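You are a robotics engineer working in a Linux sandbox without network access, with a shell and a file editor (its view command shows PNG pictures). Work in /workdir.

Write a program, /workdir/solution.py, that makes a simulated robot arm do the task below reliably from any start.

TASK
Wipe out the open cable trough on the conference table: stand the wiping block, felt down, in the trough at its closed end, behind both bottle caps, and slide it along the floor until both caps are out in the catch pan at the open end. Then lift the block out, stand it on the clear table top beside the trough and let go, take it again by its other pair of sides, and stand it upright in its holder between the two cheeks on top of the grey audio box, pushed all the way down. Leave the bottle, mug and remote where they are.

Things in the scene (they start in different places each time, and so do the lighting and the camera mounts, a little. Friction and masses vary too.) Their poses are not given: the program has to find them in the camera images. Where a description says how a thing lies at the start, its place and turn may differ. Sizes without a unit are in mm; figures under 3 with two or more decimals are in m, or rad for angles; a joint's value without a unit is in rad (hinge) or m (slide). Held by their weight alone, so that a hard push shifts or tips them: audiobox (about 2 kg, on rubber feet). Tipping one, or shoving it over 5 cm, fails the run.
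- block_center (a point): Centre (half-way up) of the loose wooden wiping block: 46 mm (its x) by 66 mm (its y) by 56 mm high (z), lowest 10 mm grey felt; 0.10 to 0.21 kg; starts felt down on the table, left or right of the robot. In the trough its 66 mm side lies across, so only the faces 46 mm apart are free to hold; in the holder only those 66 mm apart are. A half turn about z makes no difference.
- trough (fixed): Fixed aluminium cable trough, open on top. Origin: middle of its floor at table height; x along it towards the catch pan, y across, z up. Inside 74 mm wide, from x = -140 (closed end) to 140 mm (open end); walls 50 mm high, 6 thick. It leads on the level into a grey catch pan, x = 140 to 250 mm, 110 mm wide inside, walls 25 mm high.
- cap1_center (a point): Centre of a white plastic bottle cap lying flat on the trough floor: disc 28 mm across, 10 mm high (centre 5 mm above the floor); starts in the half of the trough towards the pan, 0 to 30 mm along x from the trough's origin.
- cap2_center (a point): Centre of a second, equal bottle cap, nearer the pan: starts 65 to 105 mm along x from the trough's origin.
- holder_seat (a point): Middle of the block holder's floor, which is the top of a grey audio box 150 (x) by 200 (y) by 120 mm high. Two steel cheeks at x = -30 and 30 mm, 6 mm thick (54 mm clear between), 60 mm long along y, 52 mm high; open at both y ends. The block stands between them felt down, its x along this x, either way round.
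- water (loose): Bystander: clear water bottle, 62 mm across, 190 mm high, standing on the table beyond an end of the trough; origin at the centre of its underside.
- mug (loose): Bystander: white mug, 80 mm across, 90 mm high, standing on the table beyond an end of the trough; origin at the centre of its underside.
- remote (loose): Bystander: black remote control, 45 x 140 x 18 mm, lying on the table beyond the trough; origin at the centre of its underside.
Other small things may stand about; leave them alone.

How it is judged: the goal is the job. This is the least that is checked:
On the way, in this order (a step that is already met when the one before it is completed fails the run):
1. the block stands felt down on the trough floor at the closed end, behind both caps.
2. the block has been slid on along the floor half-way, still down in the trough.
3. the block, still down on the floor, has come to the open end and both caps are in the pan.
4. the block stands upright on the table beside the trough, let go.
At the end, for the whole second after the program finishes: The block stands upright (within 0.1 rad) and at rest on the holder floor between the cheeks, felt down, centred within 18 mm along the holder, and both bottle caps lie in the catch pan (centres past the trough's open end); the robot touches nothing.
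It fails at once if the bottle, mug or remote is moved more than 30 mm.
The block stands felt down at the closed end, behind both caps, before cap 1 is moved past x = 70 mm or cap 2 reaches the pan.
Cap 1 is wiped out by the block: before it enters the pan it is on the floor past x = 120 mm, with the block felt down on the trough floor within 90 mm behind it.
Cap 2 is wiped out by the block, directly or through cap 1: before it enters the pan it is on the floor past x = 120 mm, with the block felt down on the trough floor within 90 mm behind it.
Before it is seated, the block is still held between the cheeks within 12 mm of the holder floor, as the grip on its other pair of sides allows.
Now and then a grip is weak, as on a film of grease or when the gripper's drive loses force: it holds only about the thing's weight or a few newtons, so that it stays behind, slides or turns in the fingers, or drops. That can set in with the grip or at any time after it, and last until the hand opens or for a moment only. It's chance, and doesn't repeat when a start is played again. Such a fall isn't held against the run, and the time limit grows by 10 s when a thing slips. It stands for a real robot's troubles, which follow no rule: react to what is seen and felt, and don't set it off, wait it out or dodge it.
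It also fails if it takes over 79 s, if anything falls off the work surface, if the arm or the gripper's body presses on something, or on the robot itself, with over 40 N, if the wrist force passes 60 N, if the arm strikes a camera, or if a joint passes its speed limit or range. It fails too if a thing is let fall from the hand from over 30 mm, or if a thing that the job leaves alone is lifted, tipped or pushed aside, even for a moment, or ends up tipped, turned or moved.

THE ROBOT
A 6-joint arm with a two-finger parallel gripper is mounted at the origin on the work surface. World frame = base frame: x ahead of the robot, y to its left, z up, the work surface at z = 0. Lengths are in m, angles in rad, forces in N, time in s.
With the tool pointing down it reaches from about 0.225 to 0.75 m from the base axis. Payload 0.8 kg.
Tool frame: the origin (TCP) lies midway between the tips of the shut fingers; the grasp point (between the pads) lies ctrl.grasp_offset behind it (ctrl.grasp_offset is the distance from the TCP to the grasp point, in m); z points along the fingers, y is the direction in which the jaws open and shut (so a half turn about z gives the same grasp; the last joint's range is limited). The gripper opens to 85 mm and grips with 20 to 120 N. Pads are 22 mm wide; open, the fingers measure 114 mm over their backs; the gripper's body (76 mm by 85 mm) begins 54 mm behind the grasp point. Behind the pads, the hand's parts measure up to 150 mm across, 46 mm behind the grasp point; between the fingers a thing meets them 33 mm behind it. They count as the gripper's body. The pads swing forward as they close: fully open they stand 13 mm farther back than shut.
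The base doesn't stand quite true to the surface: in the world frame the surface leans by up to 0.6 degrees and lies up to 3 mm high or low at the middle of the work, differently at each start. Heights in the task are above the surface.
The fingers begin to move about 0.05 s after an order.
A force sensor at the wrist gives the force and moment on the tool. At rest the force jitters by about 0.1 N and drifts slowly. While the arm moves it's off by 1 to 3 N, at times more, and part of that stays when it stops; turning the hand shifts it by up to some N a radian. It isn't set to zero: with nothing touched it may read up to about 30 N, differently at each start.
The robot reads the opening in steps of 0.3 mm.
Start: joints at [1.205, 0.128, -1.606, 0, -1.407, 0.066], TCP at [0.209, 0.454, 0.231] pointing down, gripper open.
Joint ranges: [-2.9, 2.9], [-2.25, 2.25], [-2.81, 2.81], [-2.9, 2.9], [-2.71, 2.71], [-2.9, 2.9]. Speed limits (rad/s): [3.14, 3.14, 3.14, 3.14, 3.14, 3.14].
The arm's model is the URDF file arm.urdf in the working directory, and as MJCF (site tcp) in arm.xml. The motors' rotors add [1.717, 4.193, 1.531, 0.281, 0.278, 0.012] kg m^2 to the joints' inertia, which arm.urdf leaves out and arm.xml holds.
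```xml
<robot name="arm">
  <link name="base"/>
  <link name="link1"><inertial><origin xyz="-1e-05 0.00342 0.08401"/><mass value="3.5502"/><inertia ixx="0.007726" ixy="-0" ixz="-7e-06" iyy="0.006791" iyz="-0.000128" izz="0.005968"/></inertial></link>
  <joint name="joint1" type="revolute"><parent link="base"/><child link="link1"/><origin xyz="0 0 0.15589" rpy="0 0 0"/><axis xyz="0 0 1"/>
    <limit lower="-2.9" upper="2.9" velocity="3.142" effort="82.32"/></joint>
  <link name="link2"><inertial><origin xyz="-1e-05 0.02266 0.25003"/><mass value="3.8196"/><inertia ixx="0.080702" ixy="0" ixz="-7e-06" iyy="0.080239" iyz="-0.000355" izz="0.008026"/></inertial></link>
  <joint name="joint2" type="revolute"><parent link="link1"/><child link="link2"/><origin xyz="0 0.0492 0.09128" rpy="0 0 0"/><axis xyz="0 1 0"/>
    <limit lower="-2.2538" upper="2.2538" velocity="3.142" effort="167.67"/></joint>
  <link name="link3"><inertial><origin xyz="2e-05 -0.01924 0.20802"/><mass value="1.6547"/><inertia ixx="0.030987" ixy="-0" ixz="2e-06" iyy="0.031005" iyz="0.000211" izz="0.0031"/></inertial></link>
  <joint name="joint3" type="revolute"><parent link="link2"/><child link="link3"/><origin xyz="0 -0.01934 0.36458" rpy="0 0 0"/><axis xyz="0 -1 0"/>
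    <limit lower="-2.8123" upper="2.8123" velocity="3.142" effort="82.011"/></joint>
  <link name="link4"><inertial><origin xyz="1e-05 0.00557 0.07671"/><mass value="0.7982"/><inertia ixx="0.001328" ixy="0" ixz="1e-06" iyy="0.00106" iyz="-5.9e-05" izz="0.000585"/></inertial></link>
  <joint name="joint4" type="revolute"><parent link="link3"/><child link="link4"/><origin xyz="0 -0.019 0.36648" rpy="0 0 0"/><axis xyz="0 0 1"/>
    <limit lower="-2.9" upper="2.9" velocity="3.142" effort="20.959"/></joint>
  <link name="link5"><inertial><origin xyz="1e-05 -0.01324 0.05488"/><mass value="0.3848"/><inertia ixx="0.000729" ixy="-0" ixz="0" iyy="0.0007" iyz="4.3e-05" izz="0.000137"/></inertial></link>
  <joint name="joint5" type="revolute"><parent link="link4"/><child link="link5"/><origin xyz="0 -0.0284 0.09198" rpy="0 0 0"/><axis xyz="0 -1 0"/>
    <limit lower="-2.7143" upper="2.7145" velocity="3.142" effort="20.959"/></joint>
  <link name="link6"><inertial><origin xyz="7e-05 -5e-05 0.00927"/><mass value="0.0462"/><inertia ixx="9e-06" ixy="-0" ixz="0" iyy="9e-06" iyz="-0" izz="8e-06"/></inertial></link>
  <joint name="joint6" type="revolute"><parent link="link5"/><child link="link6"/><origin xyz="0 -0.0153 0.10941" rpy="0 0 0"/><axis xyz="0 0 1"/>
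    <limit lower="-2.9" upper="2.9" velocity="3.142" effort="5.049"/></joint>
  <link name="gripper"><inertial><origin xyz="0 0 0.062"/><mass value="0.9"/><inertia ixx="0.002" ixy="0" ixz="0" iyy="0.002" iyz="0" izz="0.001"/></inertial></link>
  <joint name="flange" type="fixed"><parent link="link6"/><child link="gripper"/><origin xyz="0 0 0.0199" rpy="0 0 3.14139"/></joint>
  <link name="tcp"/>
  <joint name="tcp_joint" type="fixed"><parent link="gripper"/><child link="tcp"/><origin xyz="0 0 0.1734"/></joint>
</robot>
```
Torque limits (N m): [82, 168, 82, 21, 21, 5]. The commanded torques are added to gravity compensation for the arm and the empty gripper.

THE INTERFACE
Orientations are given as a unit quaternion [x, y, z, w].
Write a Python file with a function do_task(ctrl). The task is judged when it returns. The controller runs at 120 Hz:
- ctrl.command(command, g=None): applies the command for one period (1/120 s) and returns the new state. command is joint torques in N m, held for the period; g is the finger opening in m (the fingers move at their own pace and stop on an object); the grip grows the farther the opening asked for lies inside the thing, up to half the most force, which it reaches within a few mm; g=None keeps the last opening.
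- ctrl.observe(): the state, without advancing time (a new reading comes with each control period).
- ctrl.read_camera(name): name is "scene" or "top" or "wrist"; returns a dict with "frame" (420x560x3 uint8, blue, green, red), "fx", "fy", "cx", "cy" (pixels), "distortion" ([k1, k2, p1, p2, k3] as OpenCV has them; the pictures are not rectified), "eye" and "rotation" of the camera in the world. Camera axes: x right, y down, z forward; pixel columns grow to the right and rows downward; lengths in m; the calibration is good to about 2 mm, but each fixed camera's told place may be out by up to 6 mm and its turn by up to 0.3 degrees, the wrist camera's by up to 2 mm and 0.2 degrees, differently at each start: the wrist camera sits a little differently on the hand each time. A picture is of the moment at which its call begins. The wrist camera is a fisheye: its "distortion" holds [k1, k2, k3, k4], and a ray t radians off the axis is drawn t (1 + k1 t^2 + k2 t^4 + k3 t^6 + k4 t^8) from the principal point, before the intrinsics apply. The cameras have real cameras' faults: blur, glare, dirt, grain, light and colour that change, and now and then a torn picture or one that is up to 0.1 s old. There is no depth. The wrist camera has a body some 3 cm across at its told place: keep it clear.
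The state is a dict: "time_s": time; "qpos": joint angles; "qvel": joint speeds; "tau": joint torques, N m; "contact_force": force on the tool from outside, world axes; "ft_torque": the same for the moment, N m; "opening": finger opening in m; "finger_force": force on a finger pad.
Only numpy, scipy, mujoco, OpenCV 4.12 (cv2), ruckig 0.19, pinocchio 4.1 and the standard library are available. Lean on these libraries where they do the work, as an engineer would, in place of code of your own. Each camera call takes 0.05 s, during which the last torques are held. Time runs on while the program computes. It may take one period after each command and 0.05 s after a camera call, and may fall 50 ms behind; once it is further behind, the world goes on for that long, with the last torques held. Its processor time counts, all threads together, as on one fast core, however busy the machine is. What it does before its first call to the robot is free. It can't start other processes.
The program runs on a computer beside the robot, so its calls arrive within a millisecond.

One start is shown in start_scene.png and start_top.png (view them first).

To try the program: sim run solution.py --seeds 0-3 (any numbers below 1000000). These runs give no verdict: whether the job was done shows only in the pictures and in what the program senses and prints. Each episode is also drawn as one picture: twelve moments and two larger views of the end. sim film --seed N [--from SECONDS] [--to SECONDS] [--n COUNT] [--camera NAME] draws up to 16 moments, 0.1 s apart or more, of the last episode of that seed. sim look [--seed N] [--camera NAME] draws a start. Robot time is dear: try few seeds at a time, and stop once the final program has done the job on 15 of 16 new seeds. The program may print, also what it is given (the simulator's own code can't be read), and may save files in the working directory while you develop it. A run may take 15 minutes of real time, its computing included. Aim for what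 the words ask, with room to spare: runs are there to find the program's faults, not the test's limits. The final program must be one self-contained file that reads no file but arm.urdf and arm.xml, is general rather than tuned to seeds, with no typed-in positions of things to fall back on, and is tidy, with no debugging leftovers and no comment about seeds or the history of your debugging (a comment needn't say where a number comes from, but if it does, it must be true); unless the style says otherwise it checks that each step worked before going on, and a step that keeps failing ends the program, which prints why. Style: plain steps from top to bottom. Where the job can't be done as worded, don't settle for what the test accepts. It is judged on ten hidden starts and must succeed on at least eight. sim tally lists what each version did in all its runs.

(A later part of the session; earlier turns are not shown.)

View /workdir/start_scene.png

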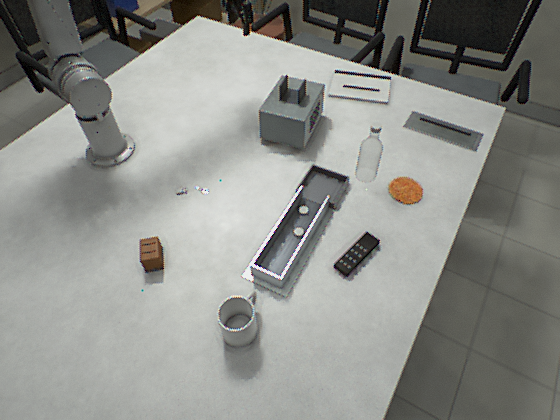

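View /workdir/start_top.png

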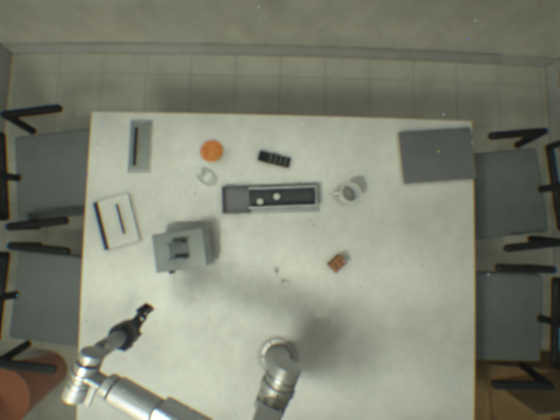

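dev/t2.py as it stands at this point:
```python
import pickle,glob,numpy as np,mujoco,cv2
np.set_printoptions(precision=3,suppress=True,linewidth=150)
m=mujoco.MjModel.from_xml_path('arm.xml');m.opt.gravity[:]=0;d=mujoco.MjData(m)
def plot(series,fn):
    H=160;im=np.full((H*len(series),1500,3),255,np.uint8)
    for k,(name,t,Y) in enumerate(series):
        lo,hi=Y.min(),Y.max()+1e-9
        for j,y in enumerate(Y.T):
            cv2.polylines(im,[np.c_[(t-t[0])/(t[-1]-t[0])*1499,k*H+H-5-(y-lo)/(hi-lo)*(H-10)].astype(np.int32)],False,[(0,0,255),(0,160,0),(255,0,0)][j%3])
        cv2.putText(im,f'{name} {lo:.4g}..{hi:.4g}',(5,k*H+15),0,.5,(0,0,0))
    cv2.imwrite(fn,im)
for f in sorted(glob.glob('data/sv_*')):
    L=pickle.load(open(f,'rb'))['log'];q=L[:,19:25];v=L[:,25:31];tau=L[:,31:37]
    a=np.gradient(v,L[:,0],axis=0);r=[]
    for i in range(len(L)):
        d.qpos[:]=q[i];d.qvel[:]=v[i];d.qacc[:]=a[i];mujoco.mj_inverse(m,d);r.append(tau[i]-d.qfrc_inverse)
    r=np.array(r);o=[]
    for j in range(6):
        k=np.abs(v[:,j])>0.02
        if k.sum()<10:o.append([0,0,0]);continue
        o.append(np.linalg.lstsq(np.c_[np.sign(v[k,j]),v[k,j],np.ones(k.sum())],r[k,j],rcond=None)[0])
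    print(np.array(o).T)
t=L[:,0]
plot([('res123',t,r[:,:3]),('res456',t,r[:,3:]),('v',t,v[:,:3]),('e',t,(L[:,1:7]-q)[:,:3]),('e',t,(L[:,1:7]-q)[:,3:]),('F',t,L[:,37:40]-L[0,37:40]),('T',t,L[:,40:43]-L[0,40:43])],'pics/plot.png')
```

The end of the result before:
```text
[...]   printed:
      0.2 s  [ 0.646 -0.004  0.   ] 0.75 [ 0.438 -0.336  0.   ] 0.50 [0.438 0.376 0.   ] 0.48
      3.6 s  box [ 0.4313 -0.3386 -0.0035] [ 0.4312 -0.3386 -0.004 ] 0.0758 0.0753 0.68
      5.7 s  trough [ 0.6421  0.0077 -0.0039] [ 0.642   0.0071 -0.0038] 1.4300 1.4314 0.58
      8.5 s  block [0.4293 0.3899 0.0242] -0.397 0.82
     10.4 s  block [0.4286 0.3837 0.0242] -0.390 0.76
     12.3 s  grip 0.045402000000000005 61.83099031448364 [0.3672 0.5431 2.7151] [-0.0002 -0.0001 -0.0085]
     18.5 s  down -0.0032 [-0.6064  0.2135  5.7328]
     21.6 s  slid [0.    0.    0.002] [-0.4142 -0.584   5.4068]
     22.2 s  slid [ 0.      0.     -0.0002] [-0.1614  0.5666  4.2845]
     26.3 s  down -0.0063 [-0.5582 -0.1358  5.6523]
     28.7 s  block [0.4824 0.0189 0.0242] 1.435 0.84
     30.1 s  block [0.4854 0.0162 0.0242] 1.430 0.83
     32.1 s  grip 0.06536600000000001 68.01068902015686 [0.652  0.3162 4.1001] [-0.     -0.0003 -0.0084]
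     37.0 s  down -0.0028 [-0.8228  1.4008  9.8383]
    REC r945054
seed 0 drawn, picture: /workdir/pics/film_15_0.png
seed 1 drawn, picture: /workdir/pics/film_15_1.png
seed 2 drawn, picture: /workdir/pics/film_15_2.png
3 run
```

View /workdir/pics/film_15_2.png

```bash
cd /workdir; cat > dev/show.py <<'E'
import sys,pickle,cv2,numpy as np
d=pickle.load(open(f'data/s{sys.argv[1]}.pkl','rb'));t0=float(sys.argv[2]) if len(sys.argv)>2 else 0;t1=float(sys.argv[3]) if len(sys.argv)>3 else 999
ims=[]
for n,r,st in d['pics']:
    if t0<=st['time_s']<=t1:
        im=(255*(r['frame']/r['frame'].max())**0.7).astype(np.uint8);cv2.putText(im,'%.1f'%st['time_s'],(5,25),0,.8,(0,255,0),2);ims.append(cv2.resize(im,None,fx=.8,fy=.8,interpolation=cv2.INTER_AREA))
ims=ims[:20]
while len(ims)%4: ims.append(ims[0]*0)
cv2.imwrite('pics/show.png',np.vstack([np.hstack(ims[i:i+4]) for i in range(0,len(ims),4)]))
L=d['log'];L=L[(L[:,0]>=t0)&(L[:,0]<=t1)];t=L[:,0]
import mujoco
m=mujoco.MjModel.from_xml_path('arm.xml');dd=mujoco.MjData(m);P=[]
for q in L[:,1:7]: dd.qpos[:]=q;mujoco.mj_kinematics(m,dd);P.append(dd.site_xpos[0].copy())
P=np.array(P)
series=[('z',P[:,2:]),('xy',P[:,:2]),('F',L[:,19:22]-L[0,19:22]),('T',L[:,22:25]-L[0,22:25]),('open',L[:,[25,27]]),('ff',L[:,26:27])]
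H=150;im=np.full((H*len(series),1500,3),255,np.uint8)
for s in np.arange(np.ceil(t[0]),t[-1]):
    x=int((s-t[0])/(t[-1]-t[0])*1499);im[:,x]=220;cv2.putText(im,'%d'%s,(x,H*len(series)-3),0,.4,(0,0,0))
for k,(name,Y) in enumerate(series):
    lo,hi=Y.min(),Y.max()+1e-9
    for j,y in enumerate(Y.T): cv2.polylines(im,[np.c_[(t-t[0])/(t[-1]-t[0])*1499,k*H+H-5-(y-lo)/(hi-lo)*(H-10)].astype(np.int32)],False,[(0,0,255),(0,160,0),(255,0,0)][j%3])
    cv2.putText(im,f'{name} {lo:.4g}..{hi:.4g}',(5,k*H+15),0,.5,(0,0,0))
cv2.imwrite('pics/plot.png',im)
E
python dev/show.py 0 8
```

View /workdir/pics/show.png

View /workdir/pics/plot.png

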